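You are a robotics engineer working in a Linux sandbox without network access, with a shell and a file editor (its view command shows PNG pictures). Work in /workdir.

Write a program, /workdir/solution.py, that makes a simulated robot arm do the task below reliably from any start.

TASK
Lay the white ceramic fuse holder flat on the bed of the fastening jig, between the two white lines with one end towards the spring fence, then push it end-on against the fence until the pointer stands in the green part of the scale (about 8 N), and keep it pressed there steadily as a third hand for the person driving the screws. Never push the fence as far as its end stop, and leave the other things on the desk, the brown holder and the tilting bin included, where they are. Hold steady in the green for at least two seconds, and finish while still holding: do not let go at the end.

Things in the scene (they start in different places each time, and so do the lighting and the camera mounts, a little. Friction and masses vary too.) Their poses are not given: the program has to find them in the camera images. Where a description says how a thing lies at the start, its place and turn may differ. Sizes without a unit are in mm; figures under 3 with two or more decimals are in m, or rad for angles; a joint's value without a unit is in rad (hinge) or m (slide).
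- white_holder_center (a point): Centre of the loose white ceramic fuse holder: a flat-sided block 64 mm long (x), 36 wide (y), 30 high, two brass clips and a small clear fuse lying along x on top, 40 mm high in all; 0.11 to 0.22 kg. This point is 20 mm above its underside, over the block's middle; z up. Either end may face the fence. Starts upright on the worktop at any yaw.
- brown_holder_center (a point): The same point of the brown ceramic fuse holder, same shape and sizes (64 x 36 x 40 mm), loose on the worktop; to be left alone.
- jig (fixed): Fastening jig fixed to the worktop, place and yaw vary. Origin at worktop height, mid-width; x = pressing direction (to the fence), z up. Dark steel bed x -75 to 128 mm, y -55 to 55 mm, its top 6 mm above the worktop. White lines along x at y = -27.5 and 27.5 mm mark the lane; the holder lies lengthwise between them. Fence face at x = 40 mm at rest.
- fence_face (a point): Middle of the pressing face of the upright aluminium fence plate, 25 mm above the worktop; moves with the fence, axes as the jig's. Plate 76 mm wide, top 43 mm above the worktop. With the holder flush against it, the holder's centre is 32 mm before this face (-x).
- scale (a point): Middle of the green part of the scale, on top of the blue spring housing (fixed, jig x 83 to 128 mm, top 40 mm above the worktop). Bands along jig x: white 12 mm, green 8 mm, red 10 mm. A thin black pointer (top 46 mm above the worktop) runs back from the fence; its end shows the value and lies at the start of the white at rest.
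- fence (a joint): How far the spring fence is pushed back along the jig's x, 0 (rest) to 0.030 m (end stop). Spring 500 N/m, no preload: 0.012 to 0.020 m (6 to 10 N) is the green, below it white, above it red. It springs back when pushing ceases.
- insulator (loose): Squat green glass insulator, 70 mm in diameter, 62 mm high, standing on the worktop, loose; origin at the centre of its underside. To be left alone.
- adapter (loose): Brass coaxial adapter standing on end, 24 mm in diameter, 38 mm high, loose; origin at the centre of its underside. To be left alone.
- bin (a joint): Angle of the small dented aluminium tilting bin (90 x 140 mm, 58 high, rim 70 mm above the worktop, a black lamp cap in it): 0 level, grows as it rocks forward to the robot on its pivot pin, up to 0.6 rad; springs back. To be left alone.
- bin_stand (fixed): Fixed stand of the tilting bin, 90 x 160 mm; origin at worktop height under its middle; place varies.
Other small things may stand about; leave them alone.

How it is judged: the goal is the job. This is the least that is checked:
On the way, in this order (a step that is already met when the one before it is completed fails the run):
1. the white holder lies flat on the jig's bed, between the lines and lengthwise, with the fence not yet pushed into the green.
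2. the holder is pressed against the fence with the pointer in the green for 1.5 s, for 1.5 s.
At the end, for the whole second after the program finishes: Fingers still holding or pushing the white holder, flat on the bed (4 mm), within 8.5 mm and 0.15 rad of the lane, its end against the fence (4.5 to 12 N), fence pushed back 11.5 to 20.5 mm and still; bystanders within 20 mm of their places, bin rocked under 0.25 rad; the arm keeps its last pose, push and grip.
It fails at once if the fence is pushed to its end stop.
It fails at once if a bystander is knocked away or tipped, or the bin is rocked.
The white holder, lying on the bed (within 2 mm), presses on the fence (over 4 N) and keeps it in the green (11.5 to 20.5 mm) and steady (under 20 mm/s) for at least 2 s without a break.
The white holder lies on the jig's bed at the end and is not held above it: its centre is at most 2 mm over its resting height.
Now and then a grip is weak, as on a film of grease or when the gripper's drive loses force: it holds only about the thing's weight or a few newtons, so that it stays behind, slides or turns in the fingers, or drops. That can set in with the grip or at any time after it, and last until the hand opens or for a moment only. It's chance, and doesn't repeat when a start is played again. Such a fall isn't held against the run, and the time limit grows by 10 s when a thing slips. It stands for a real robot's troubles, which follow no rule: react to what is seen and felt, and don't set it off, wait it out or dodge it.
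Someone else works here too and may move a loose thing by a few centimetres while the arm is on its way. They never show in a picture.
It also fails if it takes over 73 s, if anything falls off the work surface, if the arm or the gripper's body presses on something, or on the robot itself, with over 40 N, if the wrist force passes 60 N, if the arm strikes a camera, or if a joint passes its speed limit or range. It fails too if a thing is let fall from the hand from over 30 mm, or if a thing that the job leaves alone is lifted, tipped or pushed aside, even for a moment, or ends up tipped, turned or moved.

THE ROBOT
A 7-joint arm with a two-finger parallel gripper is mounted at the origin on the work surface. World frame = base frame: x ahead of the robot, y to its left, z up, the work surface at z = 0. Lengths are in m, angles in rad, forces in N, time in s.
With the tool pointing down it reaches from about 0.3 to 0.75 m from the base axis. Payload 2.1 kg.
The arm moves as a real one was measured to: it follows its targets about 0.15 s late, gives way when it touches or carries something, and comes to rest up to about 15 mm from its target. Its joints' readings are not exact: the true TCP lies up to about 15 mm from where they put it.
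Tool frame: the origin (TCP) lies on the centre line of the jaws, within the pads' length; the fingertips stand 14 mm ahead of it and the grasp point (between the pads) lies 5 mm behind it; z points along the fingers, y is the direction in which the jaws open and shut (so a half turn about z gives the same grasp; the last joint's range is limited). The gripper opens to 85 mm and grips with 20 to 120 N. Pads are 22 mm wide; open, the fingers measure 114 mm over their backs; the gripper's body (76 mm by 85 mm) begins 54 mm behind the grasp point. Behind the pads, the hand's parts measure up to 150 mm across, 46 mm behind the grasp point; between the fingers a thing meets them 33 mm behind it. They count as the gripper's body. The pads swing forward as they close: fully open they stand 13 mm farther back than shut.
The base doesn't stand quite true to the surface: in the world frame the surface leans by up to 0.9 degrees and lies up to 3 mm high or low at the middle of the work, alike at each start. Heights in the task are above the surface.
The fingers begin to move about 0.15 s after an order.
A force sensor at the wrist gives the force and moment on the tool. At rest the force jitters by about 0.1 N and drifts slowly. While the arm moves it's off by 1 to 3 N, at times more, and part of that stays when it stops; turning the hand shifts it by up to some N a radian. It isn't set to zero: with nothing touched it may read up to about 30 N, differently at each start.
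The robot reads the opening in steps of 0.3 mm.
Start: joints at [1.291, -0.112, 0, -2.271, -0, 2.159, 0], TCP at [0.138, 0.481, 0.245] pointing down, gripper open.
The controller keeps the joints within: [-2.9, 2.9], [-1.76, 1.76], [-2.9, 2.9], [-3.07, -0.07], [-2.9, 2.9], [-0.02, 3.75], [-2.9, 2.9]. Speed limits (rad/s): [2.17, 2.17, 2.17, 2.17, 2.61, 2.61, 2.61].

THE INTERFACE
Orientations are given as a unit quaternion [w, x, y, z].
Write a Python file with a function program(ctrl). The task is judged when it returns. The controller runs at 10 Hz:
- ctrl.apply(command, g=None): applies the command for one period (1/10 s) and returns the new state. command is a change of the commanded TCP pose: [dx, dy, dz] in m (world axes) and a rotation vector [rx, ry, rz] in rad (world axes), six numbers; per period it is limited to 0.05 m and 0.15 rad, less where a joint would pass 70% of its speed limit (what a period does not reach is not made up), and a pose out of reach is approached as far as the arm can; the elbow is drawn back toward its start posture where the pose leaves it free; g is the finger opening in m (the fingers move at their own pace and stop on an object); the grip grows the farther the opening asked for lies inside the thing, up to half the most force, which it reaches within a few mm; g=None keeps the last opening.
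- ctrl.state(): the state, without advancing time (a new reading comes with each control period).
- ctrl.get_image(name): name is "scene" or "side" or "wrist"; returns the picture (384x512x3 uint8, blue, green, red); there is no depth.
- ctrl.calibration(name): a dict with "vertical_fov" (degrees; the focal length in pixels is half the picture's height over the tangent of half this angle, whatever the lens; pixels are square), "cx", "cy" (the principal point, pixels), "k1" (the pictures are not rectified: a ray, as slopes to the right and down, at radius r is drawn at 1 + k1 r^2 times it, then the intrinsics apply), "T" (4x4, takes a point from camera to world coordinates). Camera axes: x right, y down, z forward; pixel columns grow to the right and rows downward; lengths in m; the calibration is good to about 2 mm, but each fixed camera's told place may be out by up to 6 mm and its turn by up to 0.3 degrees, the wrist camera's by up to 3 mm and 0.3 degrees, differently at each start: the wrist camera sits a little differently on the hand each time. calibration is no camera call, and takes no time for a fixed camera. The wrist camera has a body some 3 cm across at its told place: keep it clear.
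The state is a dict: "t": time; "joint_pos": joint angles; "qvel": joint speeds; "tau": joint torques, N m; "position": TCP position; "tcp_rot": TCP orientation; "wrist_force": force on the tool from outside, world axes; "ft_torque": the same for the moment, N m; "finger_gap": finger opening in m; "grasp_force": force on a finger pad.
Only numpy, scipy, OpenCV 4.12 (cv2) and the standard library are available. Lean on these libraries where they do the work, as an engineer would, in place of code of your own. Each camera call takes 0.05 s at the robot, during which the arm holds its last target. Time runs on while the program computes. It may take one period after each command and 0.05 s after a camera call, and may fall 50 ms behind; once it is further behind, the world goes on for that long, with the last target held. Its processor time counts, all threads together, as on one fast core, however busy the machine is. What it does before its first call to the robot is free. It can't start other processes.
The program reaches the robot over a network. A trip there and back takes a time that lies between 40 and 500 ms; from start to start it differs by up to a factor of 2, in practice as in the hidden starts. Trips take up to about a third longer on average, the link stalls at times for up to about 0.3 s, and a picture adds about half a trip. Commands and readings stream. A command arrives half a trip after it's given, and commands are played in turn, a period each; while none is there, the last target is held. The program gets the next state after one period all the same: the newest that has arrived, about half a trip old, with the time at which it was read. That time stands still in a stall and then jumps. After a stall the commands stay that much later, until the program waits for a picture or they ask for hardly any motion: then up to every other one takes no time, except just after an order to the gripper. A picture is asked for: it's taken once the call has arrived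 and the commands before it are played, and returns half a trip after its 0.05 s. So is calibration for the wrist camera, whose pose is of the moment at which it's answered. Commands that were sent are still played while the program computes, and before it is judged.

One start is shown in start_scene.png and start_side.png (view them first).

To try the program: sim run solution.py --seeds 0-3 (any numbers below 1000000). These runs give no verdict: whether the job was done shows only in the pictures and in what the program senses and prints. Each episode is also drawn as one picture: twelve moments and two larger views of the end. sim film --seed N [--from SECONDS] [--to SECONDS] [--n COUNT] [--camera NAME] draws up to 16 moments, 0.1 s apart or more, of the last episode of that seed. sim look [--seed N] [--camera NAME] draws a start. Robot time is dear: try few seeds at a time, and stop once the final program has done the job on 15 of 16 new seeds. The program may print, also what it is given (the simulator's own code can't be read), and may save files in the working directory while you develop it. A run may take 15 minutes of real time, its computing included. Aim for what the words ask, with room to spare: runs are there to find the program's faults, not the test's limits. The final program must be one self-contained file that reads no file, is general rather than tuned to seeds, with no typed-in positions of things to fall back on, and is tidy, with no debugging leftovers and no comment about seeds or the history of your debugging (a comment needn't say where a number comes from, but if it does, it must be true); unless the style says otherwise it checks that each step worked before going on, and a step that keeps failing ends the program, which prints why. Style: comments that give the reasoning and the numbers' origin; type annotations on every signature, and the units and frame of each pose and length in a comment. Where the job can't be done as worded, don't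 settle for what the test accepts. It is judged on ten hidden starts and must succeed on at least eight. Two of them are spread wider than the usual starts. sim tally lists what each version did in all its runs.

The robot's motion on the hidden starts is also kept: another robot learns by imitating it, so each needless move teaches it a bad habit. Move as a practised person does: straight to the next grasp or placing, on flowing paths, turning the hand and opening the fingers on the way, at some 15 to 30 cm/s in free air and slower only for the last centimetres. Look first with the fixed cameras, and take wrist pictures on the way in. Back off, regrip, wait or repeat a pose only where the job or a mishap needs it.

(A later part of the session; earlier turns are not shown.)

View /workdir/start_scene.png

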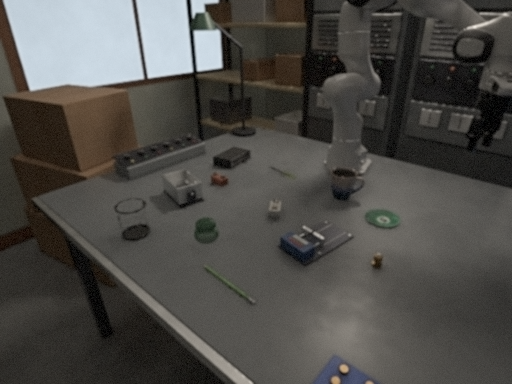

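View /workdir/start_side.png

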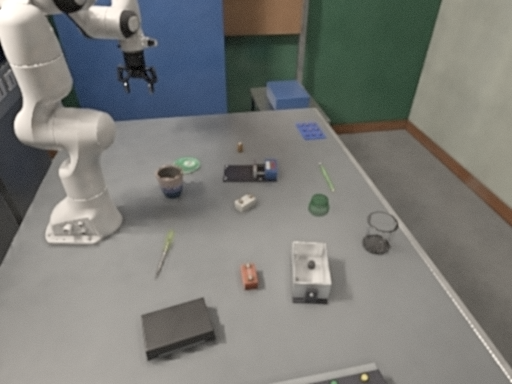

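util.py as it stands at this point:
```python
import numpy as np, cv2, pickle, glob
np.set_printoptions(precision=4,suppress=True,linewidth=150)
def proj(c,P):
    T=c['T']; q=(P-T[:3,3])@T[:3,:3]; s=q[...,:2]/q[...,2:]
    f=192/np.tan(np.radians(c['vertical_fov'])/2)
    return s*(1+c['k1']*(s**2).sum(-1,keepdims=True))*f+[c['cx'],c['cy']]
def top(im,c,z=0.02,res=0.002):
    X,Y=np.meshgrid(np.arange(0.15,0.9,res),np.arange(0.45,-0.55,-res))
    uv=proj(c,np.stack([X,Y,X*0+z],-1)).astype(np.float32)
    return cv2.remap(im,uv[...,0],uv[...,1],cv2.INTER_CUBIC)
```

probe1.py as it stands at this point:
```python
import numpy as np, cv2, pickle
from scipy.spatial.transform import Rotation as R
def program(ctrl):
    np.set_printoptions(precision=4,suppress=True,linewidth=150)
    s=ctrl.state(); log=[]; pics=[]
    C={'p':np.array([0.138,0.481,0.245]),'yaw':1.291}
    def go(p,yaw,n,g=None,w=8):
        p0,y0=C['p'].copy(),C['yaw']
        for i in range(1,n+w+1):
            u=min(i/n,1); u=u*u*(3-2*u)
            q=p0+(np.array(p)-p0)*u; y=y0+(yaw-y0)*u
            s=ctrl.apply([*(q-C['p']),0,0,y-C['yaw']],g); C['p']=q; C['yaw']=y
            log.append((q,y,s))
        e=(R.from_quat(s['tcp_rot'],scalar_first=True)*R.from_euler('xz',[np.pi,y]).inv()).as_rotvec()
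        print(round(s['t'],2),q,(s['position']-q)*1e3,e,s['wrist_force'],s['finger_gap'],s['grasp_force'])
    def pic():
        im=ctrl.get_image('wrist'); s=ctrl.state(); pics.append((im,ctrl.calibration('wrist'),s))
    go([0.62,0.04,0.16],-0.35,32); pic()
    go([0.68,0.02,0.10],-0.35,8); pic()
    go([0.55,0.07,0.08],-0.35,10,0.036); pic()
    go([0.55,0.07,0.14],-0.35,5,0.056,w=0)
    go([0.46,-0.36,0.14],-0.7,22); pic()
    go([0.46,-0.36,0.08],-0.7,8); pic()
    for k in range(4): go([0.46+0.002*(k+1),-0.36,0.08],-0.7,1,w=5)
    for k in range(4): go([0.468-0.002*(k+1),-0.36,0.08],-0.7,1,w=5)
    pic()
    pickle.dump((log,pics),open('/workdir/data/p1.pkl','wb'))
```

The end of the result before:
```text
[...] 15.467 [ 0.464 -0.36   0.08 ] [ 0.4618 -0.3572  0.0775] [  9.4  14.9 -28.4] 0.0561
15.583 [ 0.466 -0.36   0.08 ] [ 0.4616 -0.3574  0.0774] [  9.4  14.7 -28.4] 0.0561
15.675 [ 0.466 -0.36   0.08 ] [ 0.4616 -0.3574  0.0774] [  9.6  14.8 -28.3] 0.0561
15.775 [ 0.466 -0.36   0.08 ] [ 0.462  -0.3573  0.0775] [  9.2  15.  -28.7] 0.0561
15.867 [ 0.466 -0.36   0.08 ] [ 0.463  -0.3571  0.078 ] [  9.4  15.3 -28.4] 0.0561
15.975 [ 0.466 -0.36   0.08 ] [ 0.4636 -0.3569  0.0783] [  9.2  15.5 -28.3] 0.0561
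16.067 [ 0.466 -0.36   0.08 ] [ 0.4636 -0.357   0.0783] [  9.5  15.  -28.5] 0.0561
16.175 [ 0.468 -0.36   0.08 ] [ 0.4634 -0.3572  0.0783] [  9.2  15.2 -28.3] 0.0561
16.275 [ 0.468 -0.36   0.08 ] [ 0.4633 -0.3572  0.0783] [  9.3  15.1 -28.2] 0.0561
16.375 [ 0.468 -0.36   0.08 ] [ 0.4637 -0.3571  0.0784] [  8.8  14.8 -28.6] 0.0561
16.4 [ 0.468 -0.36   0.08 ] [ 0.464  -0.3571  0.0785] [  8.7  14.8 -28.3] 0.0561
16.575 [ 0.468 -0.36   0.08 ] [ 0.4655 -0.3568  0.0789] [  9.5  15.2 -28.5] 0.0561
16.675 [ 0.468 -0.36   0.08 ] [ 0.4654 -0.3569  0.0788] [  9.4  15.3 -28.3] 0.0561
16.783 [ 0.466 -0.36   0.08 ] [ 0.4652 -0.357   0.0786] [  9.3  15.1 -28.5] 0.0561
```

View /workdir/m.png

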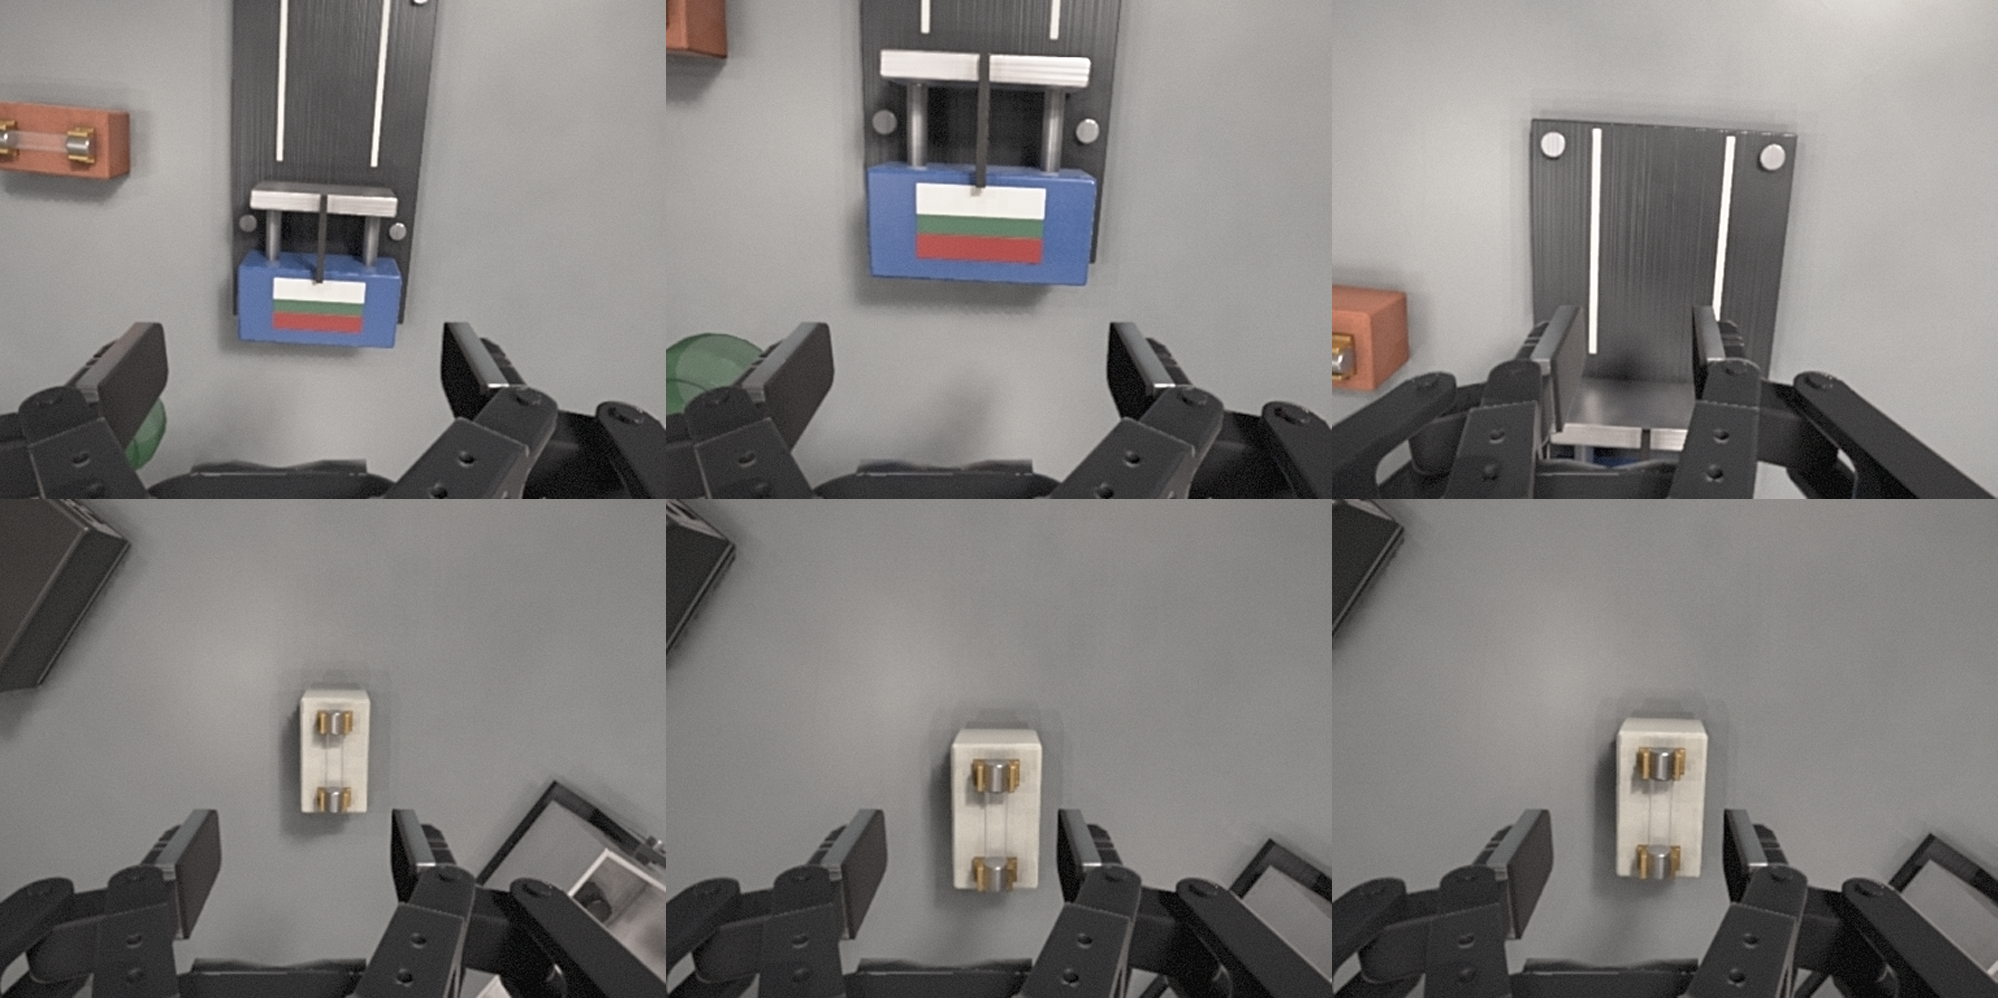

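```bash
cd /workdir; cat > meas.py <<'E'
from util import *
from scipy.optimize import least_squares
from scipy.spatial.transform import Rotation as R
log,pics=pickle.load(open('data/p1.pkl','rb'))
def H(v):
    T=np.eye(4);T[:3,:3]=R.from_rotvec(v[3:]).as_matrix();T[:3,3]=v[:3];return T
def fit(k,P,uv,v0):
    off=np.array([(k%3)*666,(k//3)*499]);uv=(np.array(uv)-off+.5)/1.3-.5;P=np.array(P)/1e3
    r=least_squares(lambda v:np.r_[(proj(pics[k][1],P@H(v)[:3,:3].T+v[:3])-uv).ravel(),v[3:5]*30],v0);print(r.x,np.abs(r.fun).max());return H(r.x)
def rect(k,T,z,x0,x1,y=62,s=5):
    Y,X=np.meshgrid(np.arange(-y,y,1/s),np.arange(x0,x1,1/s));P=np.stack([X,Y,X*0+z],-1)/1e3
    uv=proj(pics[k][1],P@T[:3,:3].T+T[:3,3]).astype('f');im=cv2.remap(pics[k][0],uv[...,0],uv[...,1],cv2.INTER_CUBIC)
    for x in range(x0,x1,10): cv2.line(im,(0,(x-x0)*s),(2000,(x-x0)*s),(0,200,255),1);cv2.putText(im,str(x),(0,(x-x0)*s+12),0,.45,(0,255,255))
    for v in range(-60,61,10): cv2.line(im,((v+y)*s,0),((v+y)*s,2000),(0,200,255),1)
    return im
A=fit(2,[[-75,-55,6],[-75,55,6],[40,-38,43],[40,0,43]],[[1532,119],[1797,134],[1553,425],[1646,428]],[.55,.07,0,0,0,-.35])
B=fit(1,[[40,-38,43],[40,38,43],[128,55,6],[128,0,40],[83,0,40]],[[881,50],[1090,58],[1097,262],[979,281],[981,173]],[.55,.07,0,0,0,-.35])
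C=fit(4,[[-32,-18,30],[-32,18,30],[32,-18,30],[32,18,30]],[[951,742],[1042,743],[954,888],[1038,889]],[.46,-.36,0,0,0,-.7])
ims=[rect(2,A,6,-80,60),rect(1,B,40,20,160),rect(4,C,38,-40,30,31,10)]
cv2.imwrite('m.png',np.hstack(ims))
E
python3 meas.py
```

View /workdir/m.png

```text
[ 0.5628  0.072   0.0056 -0.0012 -0.0159 -0.3892] 1.7071323146470831
[ 0.5626  0.071   0.0022  0.0244 -0.0165 -0.3855] 0.7457888998173132
[ 0.4734 -0.3596  0.0012  0.0003 -0.0183 -0.715 ] 0.5488246152747841
```

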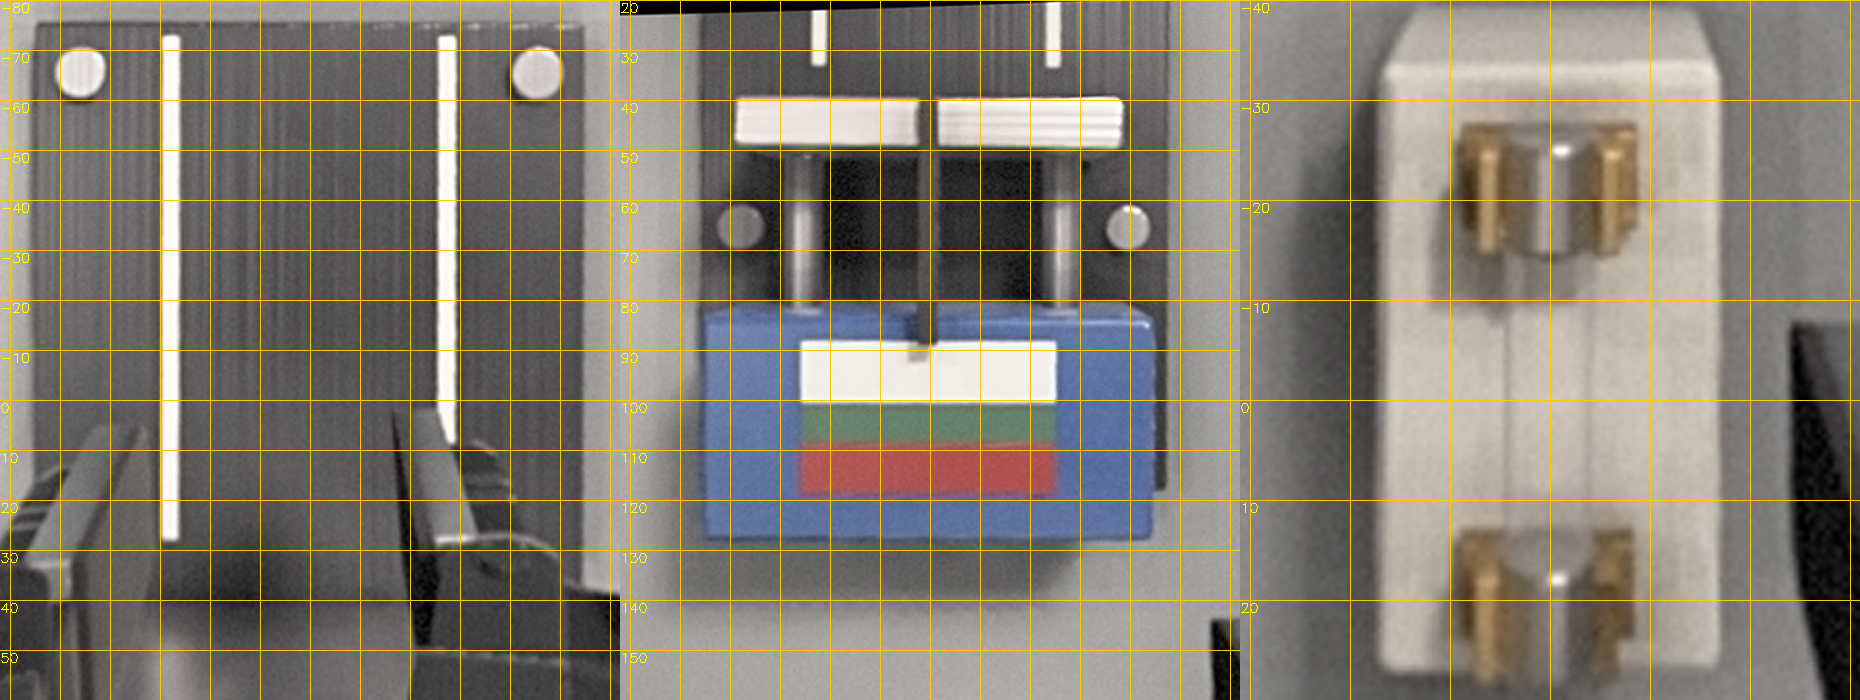

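```bash
cd /workdir; (for s in $(seq 34 69); do for c in side scene; do p=$(sim look --seed $s --camera $c | awk '{print $2}'); cp $p looks/${c}_$s.png; done; done) 
cat > vision.py <<'E'
"""Lay the white fuse holder in the jig's lane and hold it against the spring fence.

The fixed cameras find jig and holder; wrist pictures on the way in correct for the
arm's inexact readings. The holder is gripped across its width, set down by touch and
pushed in the same grip. While it is pushed the hand hides the scale from the wrist
camera, so the fence's travel is taken from where the holder lies on the bed (both are
seen in one picture) and is checked against the spring's force.

Units are m, rad, N and s unless a name or a comment says mm or px. A pose is a 4x4
matrix from the thing's own frame to the world frame, unless another frame is named.
The holder's frame lies in the middle of its underside, x lengthwise, z up. The hand's
frame is the tool frame turned over about x, so that its z points up like the others'.
"""

from dataclasses import dataclass, replace
from typing import Any, Callable, Iterable, Sequence

import cv2
import numpy as np
from scipy import ndimage
from scipy.optimize import least_squares
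from scipy.spatial.transform import Rotation

Array = np.ndarray
MM = 1e-3

# Processor time of all threads counts as robot time, and the pictures are small.
cv2.setNumThreads(1)


# ----------------------------------------------------------------------------- poses

def pose_at(x: float = 0.0, y: float = 0.0, z: float = 0.0,
            roll: float = 0.0, pitch: float = 0.0, yaw: float = 0.0) -> Array:
    """Pose from a place (m) and turns (rad) about the parent frame's x, y and z."""
    pose = np.eye(4)
    pose[:3, :3] = Rotation.from_euler("xyz", [roll, pitch, yaw]).as_matrix()
    pose[:3, 3] = x, y, z
    return pose


def coords(pose: Array) -> Array:
    """The six numbers (m, rad, parent frame) from which pose_at makes this pose."""
    return np.r_[pose[:3, 3], Rotation.from_matrix(pose[:3, :3]).as_euler("xyz")]


def relative(frame: Array, pose: Array) -> Array:
    """A world pose expressed in another frame, itself given as a world pose."""
    return np.linalg.solve(frame, pose)


def transform(pose: Array, points: Array) -> Array:
    """Points (m) from a pose's own frame to its parent frame."""
    return points @ pose[:3, :3].T + pose[:3, 3]


def shifted(pose: Array, offset: Sequence[float]) -> Array:
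    """A pose moved by an offset (m) along its parent frame's axes."""
    moved = pose.copy()
    moved[:3, 3] += offset
    return moved


def facing(holder: Array, yaw: float) -> Array:
    """Of the holder's two equal world poses, the one with x nearer to a world yaw."""
    ahead = holder[0, 0] * np.cos(yaw) + holder[1, 0] * np.sin(yaw)
    return holder if ahead >= 0 else holder @ pose_at(yaw=np.pi)


# ---------------------------------------------------------------------------- shapes

@dataclass
class Part:
    """An upright convex prism, in the frame of the thing that it belongs to."""

    outline: Array           # (n, 2) corners, anticlockwise, m
    heights: Array           # bottom and top, m
    colour: Sequence[int]    # blue, green, red of its top beside a worktop of WORKTOP_GREY
    crisp: bool              # whether its edges are true enough to measure by

    def rim(self, level: int) -> Array:
        """Corners (m, the thing's frame) of the bottom (0) or the top (1)."""
        return np.c_[self.outline, np.full(len(self.outline), self.heights[level])]


def box(x: Sequence[float], y: Sequence[float], z: Sequence[float],
        colour: Sequence[int] = (40, 40, 40), crisp: bool = True) -> Part:
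    """A box from its ranges in mm, in the thing's frame."""
    (x0, x1), (y0, y1) = sorted(x), sorted(y)
    outline = np.array([[x0, y0], [x1, y0], [x1, y1], [x0, y1]])
    return Part(outline * MM, np.array(z) * MM, colour, crisp)


def disc(x: float, y: float, radius: float, z: Sequence[float], colour: Sequence[int]) -> Part:
    """An upright cylinder from sizes in mm, in the thing's frame."""
    angles = np.linspace(0, 2 * np.pi, 16, endpoint=False)
    outline = np.c_[x + radius * np.cos(angles), y + radius * np.sin(angles)]
    return Part(outline * MM, np.array(z) * MM, colour, True)


# Sizes are the task's where it gives them. The others (clips, bolts, the lines' length
# and width, the widths of housing and scale) and the colours were read off wrist
# pictures. Parts are listed from the bottom up, the order in which they are drawn.
WORKTOP_GREY = 130
HOLDER = [
    box((-32, 32), (-18, 18), (0, 30), (178, 192, 197)),                   # ceramic
    box((-26, -16), (-8.5, 8.5), (30, 40), (80, 110, 128), crisp=False),   # clips
    box((16, 26), (-8.5, 8.5), (30, 40), (80, 110, 128), crisp=False),
]
JIG = [
    box((-75, 128), (-55, 55), (0, 6), (65, 65, 65)),                      # bed
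    box((-73, 28), (-29.2, -25.8), (6, 6), (235, 235, 235)),               # lines
    box((-73, 28), (25.8, 29.2), (6, 6), (235, 235, 235)),
    disc(-66, -46, 5, (6, 8), (180, 180, 180)),                            # bolts
    disc(-66, 46, 5, (6, 8), (180, 180, 180)),
    box((40, 50), (-38, 38), (7, 43), (180, 180, 180), crisp=False),       # fence (moves)
    box((83, 128), (-45, 45), (6, 40), (135, 85, 65)),                     # housing
    box((88, 100), (-26, 26), (40, 40), (215, 215, 215)),                  # scale
    box((100, 108), (-26, 26), (40, 40), (85, 110, 75)),
    box((108, 118), (-26, 26), (40, 40), (70, 70, 150)),
]


def hand_shape(gap: float) -> list[Part]:
    """Boxes (hand frame) that cover what the wrist camera sees of the hand; gap in m."""
    inner = gap / MM / 2
    parts = [box((-40, 40), (-80, 80), (55, 75))]
    for side in (-1, 1):
        parts.append(box((-14, 14), (side * (inner - 3), side * (inner + 14)), (-16, 30)))
        parts.append(box((-16, 16), (side * inner, side * (inner + 26)), (0, 30)))
        parts.append(box((-22, 22), (side * (inner - 6), side * 80), (22, 60)))
    return parts


# -------------------------------------------------------------------------- pictures

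@dataclass
class View:
    """A picture with the camera that took it."""

    image: Array      # blue, green, red
    focal: float      # px
    centre: Array     # principal point, px
    k1: float
    camera: Array     # world pose
    hidden: Array     # non-zero where the hand, or what it holds, is in the way

    def project(self, points: Array) -> Array:
        """Pixels (column, row) of world points (m)."""
        local = (points - self.camera[:3, 3]) @ self.camera[:3, :3]
        # The lens formula folds back far outside the picture, hence the limit.
        slope = np.clip(local[..., :2] / np.maximum(local[..., 2:], MM), -2.0, 2.0)
        bend = 1 + self.k1 * (slope ** 2).sum(-1, keepdims=True)
        return slope * bend * self.focal + self.centre

    def point_at(self, pixel: Array, height: float) -> Array:
        """The world point (m) at a world height (m) that a pixel shows."""
        drawn = (pixel - self.centre) / self.focal
        slope = cv2.undistortPoints(drawn[None, None], np.eye(3), np.array([self.k1, 0, 0, 0]))
        ray = self.camera[:3, :3] @ np.r_[slope.ravel(), 1.0]
        return self.camera[:3, 3] + ray * (height - self.camera[2, 3]) / ray[2]

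    def cutout(self, point: Array, radius: float) -> "View":
        """The picture within a radius (m) of a world point (m), at CELL m a pixel."""
        depth = (point - self.camera[:3, 3]) @ self.camera[:3, 2]
        zoom, half = depth / self.focal / CELL, int(radius / CELL)
        warp = np.c_[zoom * np.eye(2), half - zoom * self.project(point)]
        size = (2 * half + 1, 2 * half + 1)
        source = cv2.GaussianBlur(self.image, (0, 0), 0.8 / zoom) if zoom < 1 else self.image
        return replace(
            self, focal=self.focal * zoom, centre=warp @ np.r_[self.centre, 1.0],
            image=cv2.warpAffine(source, warp, size, borderMode=cv2.BORDER_REPLICATE),
            hidden=cv2.warpAffine(self.hidden, warp, size, borderValue=255))

    def behind(self, shape: list[Part], pose: Array) -> "View":
        """This view with all that a shape at a world pose covers marked as hidden."""
        cover = cv2.dilate(draw(self, shape, pose)[1], np.ones((5, 5), np.uint8))
        return replace(self, hidden=self.hidden | cover)


CELL = 2 * MM   # pixel size for searching: just resolves the 3 mm lines


def make_view(image: Array, calibration: dict[str, Any], camera: Array) -> View:
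    """A view from a picture, its camera's calibration and that camera's world pose."""
    focal = image.shape[0] / 2 / np.tan(np.radians(calibration["vertical_fov"]) / 2)
    return View(image, focal, np.array([calibration["cx"], calibration["cy"]]),
                calibration["k1"], camera, np.zeros(image.shape[:2], np.uint8))


def sample(image: Array, pixels: Array, outside: float = 0.0) -> Array:
    """A picture's values at an (n, m, 2) array of pixels."""
    return cv2.remap(image, pixels.astype(np.float32), None, cv2.INTER_LINEAR,
                     borderValue=(outside,) * 3)


def draw(view: View, shape: list[Part], pose: Array) -> tuple[Array, Array]:
    """How a shape at a world pose would look on a plain worktop, and what it covers."""
    image = np.full(view.image.shape, WORKTOP_GREY, np.uint8)
    cover = np.zeros(view.image.shape[:2], np.uint8)
    for part in shape:
        rims = view.project(transform(pose, np.stack([part.rim(0), part.rim(1)])))
        low, top = np.rint(rims * 16).astype(np.int32)   # 4 bits finer than a pixel
        # The light comes from above: sides are drawn at 0.7 of the top's brightness.
        faces = [(np.array([low[i - 1], low[i], top[i], top[i - 1]]), 0.7)
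                 for i in range(len(top))] + [(top, 1.0)]
        for corners, shade in faces:
            if cv2.contourArea(corners, oriented=True) < 0:   # turned to the camera
                colour = [shade * value for value in part.colour]
                cv2.fillConvexPoly(image, corners, colour, cv2.LINE_8, 4)
                cv2.fillConvexPoly(cover, corners, 255, cv2.LINE_8, 4)
    return image, cover


def tints(image: Array) -> Array:
    """Brightness, redness and yellowness as logarithms: lighting only adds to them.

    The two hues count threefold, since shadows and glare mostly upset brightness.
    """
    mix = np.array([[1 / 3, 1 / 3, 1 / 3], [0, -3, 3], [-3, 1.5, 1.5]])
    return cv2.transform(np.log(image.astype(np.float32) + 20), mix)


def contours(image: Array) -> Array:
    """Edge strength along rows and columns, without sign: glare turns dark steel light."""
    grey = cv2.cvtColor(image, cv2.COLOR_BGR2GRAY)
    return np.sqrt(np.abs(np.dstack(cv2.spatialGradient(grey)).astype(np.float32)))


def search(view: View, shape: list[Part], guesses: Sequence[Array], reach: float,
           features: Callable[[Array], Array] = tints) -> list[tuple[float, Array]]:
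    """Slide a drawing of each guess (world poses at about one place) up to reach (m).

    Returns for each guess the best correlation and the world pose that has it.
    """
    extent = max(np.linalg.norm(part.rim(1), axis=1).max() for part in shape)
    cut = view.cutout(guesses[0][:3, 3], 1.2 * extent + reach)
    seen, steps, found = features(cut.image), int(reach / CELL), []
    for guess in guesses:
        image, cover = draw(cut, shape, guess)
        # A border of worktop, 8 mm wide, makes the outline count but not the neighbours.
        mask = cv2.dilate(cover, np.ones((9, 9), np.uint8))
        mask[cut.hidden > 0] = 0
        inner = np.s_[steps:-steps, steps:-steps]
        model, mask = features(cv2.GaussianBlur(image, (0, 0), 1.1))[inner], mask[inner]
        if cv2.countNonZero(mask) < 200:   # under a quarter of a holder is in sight
            found.append((0.0, guess))
            continue
        x, y, w, h = cv2.boundingRect(mask)
        scores = cv2.matchTemplate(seen[y:y + h + 2 * steps, x:x + w + 2 * steps],
                                   model[y:y + h, x:x + w], cv2.TM_CCOEFF_NORMED,
                                   mask=mask[y:y + h, x:x + w])
        _, score, _, peak = cv2.minMaxLoc(np.where(np.abs(scores) <= 1, scores, 0))
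        pose = guess.copy()
        pose[:3, 3] = cut.point_at(cut.project(guess[:3, 3]) + peak - steps, guess[2, 3])
        found.append((score, pose))
    return found


def best(found: Iterable[tuple[float, Array]]) -> tuple[float, Array]:
    """The (score, pose) with the highest score."""
    return max(found, key=lambda item: item[0], default=(0.0, np.eye(4)))


def spots(view: View, height: float, rate: Callable[[Array], Array], count: int) -> list[Array]:
    """World (x, y) in m of the best-rated patches of colour at a height (m), in reach."""
    step = 5 * MM
    x, y = np.meshgrid(np.arange(0.0, 0.9, step), np.arange(-0.7, 0.7, step))
    plan = sample(view.image, view.project(np.dstack([x, y, np.full_like(x, height)])),
                  WORKTOP_GREY)
    # The median over 15 cm is the bare worktop in the light that falls there.
    rating = cv2.GaussianBlur(rate(tints(plan) - tints(cv2.medianBlur(plan, 31))), (0, 0), 2.5)
    rating[(np.hypot(x, y) < 0.26) | (np.hypot(x, y) > 0.88)] = 0
    peaks = np.flatnonzero((rating == ndimage.maximum_filter(rating, 11)) & (rating > 0))
    peaks = peaks[np.argsort(-rating.flat[peaks])][:count]
    return [np.array([x.flat[i], y.flat[i]]) for i in peaks]


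def blueness(tint: Array) -> Array:
    """Rates tints, taken against the worktop's, for the spring housing's blue."""
    return -tint[..., 2]


def creaminess(tint: Array) -> Array:
    """Rates tints for the white holder: light, a little yellow, neither red nor green."""
    light, red, yellow = np.moveaxis(tint, -1, 0)
    rating = np.clip(light, -0.1, 0.2) + np.minimum(yellow, 0.3) - np.abs(red - 0.3 * yellow)
    return np.maximum(rating, 0)


def agree(views: Sequence[View], shape: list[Part], guesses: Sequence[Array],
          weights: Sequence[float]) -> tuple[float, Array]:
    """Score and world pose of the guess that suits the views best, by weighted mean."""
    results = []
    for found in zip(*(search(view, shape, guesses, 0.02) for view in views)):
        scores = np.maximum([score for score, _ in found], 1e-3) * weights
        poses = [pose for _, pose in found]   # all turned alike, so they can be averaged
        results.append((scores.sum(), np.average(poses, axis=0, weights=scores ** 2)))
    return best(results)


def find_jig(side: View, scene: View) -> tuple[float, Array]:
    """Score and world pose of the jig, searched round the bluest spots."""
    housing = pose_at(x=0.1055)   # middle of the spring housing, jig frame

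    def turn_about(centre: Array, yaws: Array) -> tuple[float, Array]:
        guesses = [centre @ pose_at(yaw=yaw) @ np.linalg.inv(housing) for yaw in yaws]
        return agree((side, scene), JIG, guesses, (0.5, 0.5))

    places = merge(spots(side, 0.035, blueness, 2) + spots(scene, 0.035, blueness, 2))
    _, rough = best(turn_about(pose_at(*place), np.radians(np.arange(0, 360, 20)))
                    for place in places)
    return turn_about(rough @ housing, np.radians(np.arange(-14, 15, 2)))


def find_holder(side: View, scene: View) -> list[tuple[float, Array]]:
    """Scores and world poses of what may be the white holder, the likeliest first."""
    places = merge(spots(side, 0.025, creaminess, 5) + spots(scene, 0.025, creaminess, 3))
    yaws = np.radians(np.arange(0, 180, 15))
    # The side camera counts more: it is nearer and steeper, so less gets in its way.
    found = [agree((side, scene), HOLDER, [pose_at(*place, yaw=yaw) for yaw in yaws], (0.7, 0.3))
             for place in places]
    return sorted(found, key=lambda item: -item[0])


def merge(places: list[Array]) -> list[Array]:
    """World places (m) without those that repeat an earlier one within 25 mm."""
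    return [place for i, place in enumerate(places)
            if all(np.linalg.norm(place - other) > 0.025 for other in places[:i])]


def visible_edges(shape: list[Part], eye: Array) -> tuple[Array, Array]:
    """Points (m) every 3 mm on the edges in sight of an eye (m), and their directions.

    All are in the shape's own frame.
    """
    points, directions = [], []
    for part in (part for part in shape if part.crisp):
        # The foot of a part under 10 mm high can't be told from its top edge.
        for level in (0, 1) if np.ptp(part.heights) > 0.01 else (1,):
            rim = part.rim(level)
            for start, span in zip(rim, np.roll(rim, -1, axis=0) - rim):
                count = max(1, int(np.linalg.norm(span) / (3 * MM)))
                points.append(start + np.outer((np.arange(count) + 0.5) / count, span))
                directions.append(np.tile(span / np.linalg.norm(span), (count, 1)))
    points, directions = np.vstack(points), np.vstack(directions)
    free = np.ones(len(points), bool)
    for part in (part for part in shape if np.ptp(part.heights) > MM):
        # Each part's bounding box is shrunk a little, lest it hide its own edges.
        bounds = np.stack([part.rim(0).min(0) + 0.2 * MM, part.rim(1).max(0) - 0.2 * MM])
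        along = (bounds[:, None] - points) / (eye - points + 1e-12)
        free &= np.maximum(along.min(0).max(1), 0) > along.max(0).min(1)
    return points[free], directions[free]


def fit_edges(view: View, shape: list[Part], guess: Array,
              doubt: Sequence[float]) -> tuple[float, Array]:
    """Refine a world pose, good to a few pixels, by laying its edges on the picture's.

    doubt is how far the guess may be out along (m) and about (rad) its own axes.
    Returns the share of edge points that then lie within a pixel, and the world pose.
    """
    picture = cv2.GaussianBlur(np.sqrt(view.image.astype(np.float32)), (0, 0), 0.7)

    def posed(change: Array) -> Array:
        step = np.eye(4)
        step[:3, 3] = change[:3] * doubt[:3]
        step[:3, :3] = cv2.Rodrigues(change[3:] * doubt[3:])[0]
        return guess @ step

    def misfit(change: Array, points: Array, pixels: Array, normals: Array) -> Array:
        across = ((view.project(transform(posed(change), points)) - pixels) * normals).sum(1)
        return np.r_[across, change]

    change, share = np.zeros(6), 0.0
    for span in (8, 4, 2):   # px searched to either side
        pose = posed(change)
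        points, directions = visible_edges(shape, relative(pose, view.camera)[:3, 3])
        pixels = view.project(transform(pose, points))
        along = view.project(transform(pose, points + MM * directions)) - pixels
        along /= np.linalg.norm(along, axis=1, keepdims=True) + 1e-9
        normals = along[:, ::-1] * [1, -1]
        offsets = np.arange(-span - 1, span + 1.1, 0.25)
        lines = pixels[:, None] + offsets[:, None] * normals[:, None]
        usable = sample(view.hidden, lines, 255).max(1) == 0
        profiles = sum(sample(picture, lines + k * along[:, None]) for k in (-1.5, 0, 1.5)) / 3
        contrast = np.linalg.norm(profiles[:, 4:] - profiles[:, :-4], axis=2)
        offsets = offsets[2:-2]
        # Of two edges the nearer is preferred; steps under 0.12 are the picture's noise.
        peak = np.argmax(contrast * np.exp(-0.5 * (offsets / (span + 2)) ** 2), axis=1)
        keep = usable & (contrast.max(1) > 0.12) & (np.abs(offsets[peak]) <= span)
        if keep.sum() < 15:
            return 0.0, guess
        matches = (points[keep], (pixels + offsets[peak, None] * normals)[keep], normals[keep])
        fit = least_squares(misfit, change, args=matches, loss="soft_l1", f_scale=0.5,
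                            ftol=1e-3, max_nfev=12)
        change, share = fit.x, (np.abs(fit.fun[:-6]) < 1).sum() / usable.sum()
    return float(share), posed(change)
E
cat > t1.py <<'E'
from vision import *
from util import *
import time
D=[pickle.load(open(f,'rb')) for f in sorted(glob.glob('data/start*'))]
mv=lambda im,c:make_view(im,c,c['T'])
for d in D:
    a,b=mv(*d['side']),mv(*d['scene']);t=time.process_time()
    s,j=find_jig(a,b);t1=time.process_time();h=find_holder(a,b);print(round(s,2),coords(j),coords(h[0][1]),np.array([x[0] for x in h]),t1-t,time.process_time()-t1)
out=[]
for i in list(range(10,70))+[-1]:
    v=mv(cv2.imread(f'looks/side_{i}.png' if i>0 else 'start_side.png'),D[0]['side'][1])
    f=[(*agree([v],HOLDER,[pose_at(*p,yaw=y) for y in np.radians(np.arange(0,180,15))],[1.]),k) for k,p in enumerate(spots(v,.025,creaminess,6))]
    f.sort(key=lambda x:-x[0]); s,j=find_jig(v,v)
    print(i,f[0][2],np.array([x[0] for x in f[:3]]).round(2),f[0][1][:2,3],round(s,2),coords(j)[[0,1,5]])
    row=[]
    for sh,p,r in((HOLDER,f[0][1],.06),(JIG,j,.15)):
        c=v.cutout(p[:3,3],r);k=140/c.image.shape[0];im=cv2.resize(c.image,(140,140))
        P,_=visible_edges(sh,relative(p,c.camera)[:3,3])
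        for u in c.project(transform(p,P[::2])): cv2.circle(im,tuple(((u+.5)*k).astype(int)),0,(0,255,0))
        row.append(im)
    out.append(np.hstack(row))
out+=[out[0]*0]*2
cv2.imwrite('m.png',np.vstack([np.hstack(out[i:i+7]) for i in range(0,63,7)]))
E
python3 t1.py
```

View /workdir/m.png

```text
0.6 [ 0.6255  0.2133  0.      0.      0.     -3.0718] [ 0.6361 -0.6359  0.      0.      0.      2.8798] [0.4417 0.4367 0.2948 0.2489 0.2476 0.0887] 1.1724533799999999 0.53774254
0.82 [0.5303 0.0875 0.     0.     0.     0.3491] [ 0.6051 -0.3117  0.      0.      0.      1.0472] [0.5752 0.3089 0.2831 0.2344 0.1042 0.0939 0.0919] 1.3610389390000006 0.59970751
0.8 [ 0.5452  0.0712  0.      0.      0.     -0.384 ] [ 0.4628 -0.3552  0.      0.      0.      2.3562] [0.581  0.2966 0.2962 0.254  0.2412 0.2196 0.1689] 1.2852664599999999 0.63204672
0.37 [ 0.3058  0.0371 -0.      0.      0.      2.3038] [0.4651 0.3548 0.     0.     0.     1.5708] [0.5473 0.3872 0.3123 0.3018 0.1678 0.125  0.0809 0.0808] 1.280741569 0.64098889
10 1 [0.51 0.3  0.27] [ 0.4061 -0.1758] 0.58 [0.8422 0.3038 1.5708]
11 2 [0.63 0.33 0.31] [ 0.4539 -0.1559] 0.78 [ 0.6195  0.113  -0.4538]
12 2 [0.67 0.36 0.27] [ 0.543  -0.2146] 0.57 [0.804  0.3208 1.4312]
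13 3 [0.63 0.38 0.28] [0.4156 0.2837] 0.6 [ 0.5528  0.0493 -0.2094]
14 5 [0.65 0.49 0.37] [0.4254 0.3718] 0.56 [0.8041 0.3165 1.3963]
15 5 [0.6  0.56 0.37] [0.448  0.2841] 0.6 [0.7928 0.2942 1.3614]
16 0 [0.78 0.65 0.36] [ 0.3673 -0.1978] 0.71 [ 0.6276  0.0697 -0.1745]
17 2 [0.65 0.54 0.37] [0.4586 0.3367] 0.71 [ 0.5443  0.1559 -0.1396]
18 3 [0.67 0.62 0.29] [0.4244 0.3758] 0.6 [0.8194 0.3605 1.501 ]
19 1 [0.67 0.63 0.36] [ 0.4736 -0.0967] 0.71 [ 0.5549  0.144  -0.4538]
20 1 [0.64 0.35 0.29] [ 0.5035 -0.1065] 0.57 [0.8257 0.2972 1.3614]
21 0 [0.44 0.34 0.27] [ 0.5193 -0.1128] 0.59 [0.804  0.3084 1.3265]
22 1 [0.46 0.4  0.28] [ 0.4758 -0.1157] 0.6 [ 0.7974  0.5155 -1.2915]
23 2 [0.55 0.38 0.32] [ 0.58 -0.2 ] 0.69 [ 0.607   0.2552 -0.4538]
24 3 [0.56 0.4  0.33] [0.4763 0.3567] 0.28 [ 0.3198  0.176  -2.7227]
25 3 [0.63 0.59 0.37] [0.4842 0.3228] 0.54 [0.8295 0.339  1.6406]
26 5 [0.49 0.28 0.19] [ 0.4165 -0.1432] 0.57 [0.7968 0.3264 1.4312]
27 4 [0.62 0.49 0.29] [0.4793 0.318 ] 0.6 [0.8114 0.2924 1.3614]
28 5 [0.52 0.38 0.31] [ 0.5881 -0.1686] 0.71 [ 0.5439  0.2698 -0.4538]
29 3 [0.58 0.45 0.39] [0.4782 0.2584] 0.56 [0.8103 0.2768 1.3614]
30 1 [0.63 0.36 0.34] [ 0.3931 -0.1563] 0.55 [0.7802 0.2887 1.2217]
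31 1 [0.51 0.35 0.26] [ 0.5535 -0.2202] 0.56 [0.8163 0.3006 1.3265]
32 1 [0.28 0.28 0.23] [ 0.6417 -0.3352] 0.68 [ 0.5291  0.2195 -0.2443]
33 1 [0.58 0.47 0.26] [ 0.5543 -0.2076] 0.7 [ 0.5021  0.1669 -0.2793]
34 0 [0.58 0.38 0.28] [ 0.508  -0.0946] 0.5 [ 0.2414  0.2417 -1.3265]
35 0 [0.62 0.35 0.29] [ 0.475 -0.23 ] 0.59 [0.8034 0.2994 1.3265]
36 3 [0.57 0.29 0.21] [ 0.3773 -0.3243] 0.56 [0.7999 0.2775 1.1519]
37 5 [0.35 0.26 0.22] [0.2573 0.1625] 0.67 [0.5732 0.0317 0.1047]
38 2 [0.57 0.38 0.28] [ 0.4559 -0.0762] 0.72 [0.4569 0.0633 0.0698]
39 2 [0.56 0.29 0.27] [ 0.4464 -0.1082] 0.57 [0.8211 0.2644 1.501 ]
40 3 [0.61 0.47 0.36] [0.488  0.3269] 0.58 [0.8342 0.2755 1.6057]
41 0 [0.57 0.29 0.29] [ 0.5611 -0.2141] 0.57 [0.7969 0.3143 1.4312]
42 1 [0.57 0.47 0.37] [ 0.4938 -0.25  ] 0.62 [0.697  0.3641 0.384 ]
43 1 [0.62 0.3  0.26] [ 0.452  -0.3554] 0.74 [0.4439 0.0438 0.2094]
44 5 [0.61 0.39 0.29] [0.5302 0.3812] 0.45 [ 0.8036  0.2071 -2.8972]
45 0 [0.56 0.3  0.23] [ 0.523 -0.173] 0.76 [0.5005 0.2035 0.2094]
46 0 [0.65 0.3  0.27] [ 0.5466 -0.2446] 0.74 [ 0.6196 -0.0278  0.0349]
47 0 [0.46 0.42 0.38] [ 0.5243 -0.2775] 0.54 [0.8142 0.3461 1.3614]
48 2 [0.62 0.46 0.36] [0.5106 0.3224] 0.54 [0.4969 0.2313 0.1047]
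49 0 [0.54 0.44 0.26] [ 0.3823 -0.2994] 0.54 [0.8474 0.2744 1.5359]
50 4 [0.65 0.37 0.36] [ 0.5409 -0.3913] 0.68 [ 0.6367  0.2488 -2.7576]
51 0 [0.43 0.3  0.26] [ 0.5044 -0.1777] 0.71 [ 0.4893  0.1182 -0.2793]
52 2 [0.68 0.36 0.29] [ 0.5934 -0.3297] 0.71 [ 0.5425  0.0979 -0.4538]
53 0 [0.7  0.31 0.22] [ 0.4011 -0.1991] 0.58 [0.826  0.3245 1.5708]
54 0 [0.61 0.54 0.33] [ 0.4678 -0.1862] 0.72 [ 0.5775  0.2241 -0.1047]
55 1 [0.51 0.37 0.32] [ 0.4515 -0.1477] 0.74 [ 0.4895  0.2023 -0.1745]
56 0 [0.61 0.55 0.28] [ 0.4611 -0.3041] 0.75 [0.4933 0.051  0.1745]
57 1 [0.44 0.36 0.29] [ 0.4545 -0.2076] 0.71 [ 0.497   0.1638 -0.2094]
58 1 [0.5  0.27 0.25] [ 0.4669 -0.2098] 0.71 [ 0.5961  0.0829 -0.3142]
59 4 [0.53 0.4  0.29] [ 0.6182 -0.611 ] 0.7 [ 0.5127  0.3137 -0.1745]
60 4 [0.64 0.61 0.35] [0.4627 0.3233] 0.78 [0.4108 0.0779 0.384 ]
61 0 [0.47 0.36 0.25] [ 0.4206 -0.1818] 0.69 [0.5759 0.2368 0.1745]
62 0 [0.67 0.65 0.37] [ 0.4515 -0.1825] 0.71 [ 0.4227  0.1537 -0.1396]
63 1 [0.43 0.39 0.3 ] [ 0.5525 -0.2616] 0.71 [0.5414 0.2511 0.    ]
64 0 [0.5  0.43 0.29] [ 0.446  -0.0166] 0.71 [ 0.5491  0.1079 -0.2443]
65 5 [0.62 0.5  0.35] [0.4744 0.3718] 0.52 [ 0.2111  0.225  -1.2566]
66 0 [0.66 0.56 0.33] [ 0.4733 -0.0388] 0.68 [0.4713 0.2507 0.    ]
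67 2 [0.51 0.38 0.28] [ 0.4739 -0.2998] 0.72 [ 0.5041  0.1427 -0.2094]
68 1 [0.67 0.62 0.37] [ 0.4195 -0.2775] 0.75 [0.5321 0.2987 0.0698]
69 5 [0.64 0.55 0.37] [0.4469 0.3665] 0.76 [0.5185 0.1631 0.1396]
-1 5 [0.62 0.54 0.35] [0.5193 0.3314] 0.61 [0.8205 0.2944 1.3614]
```

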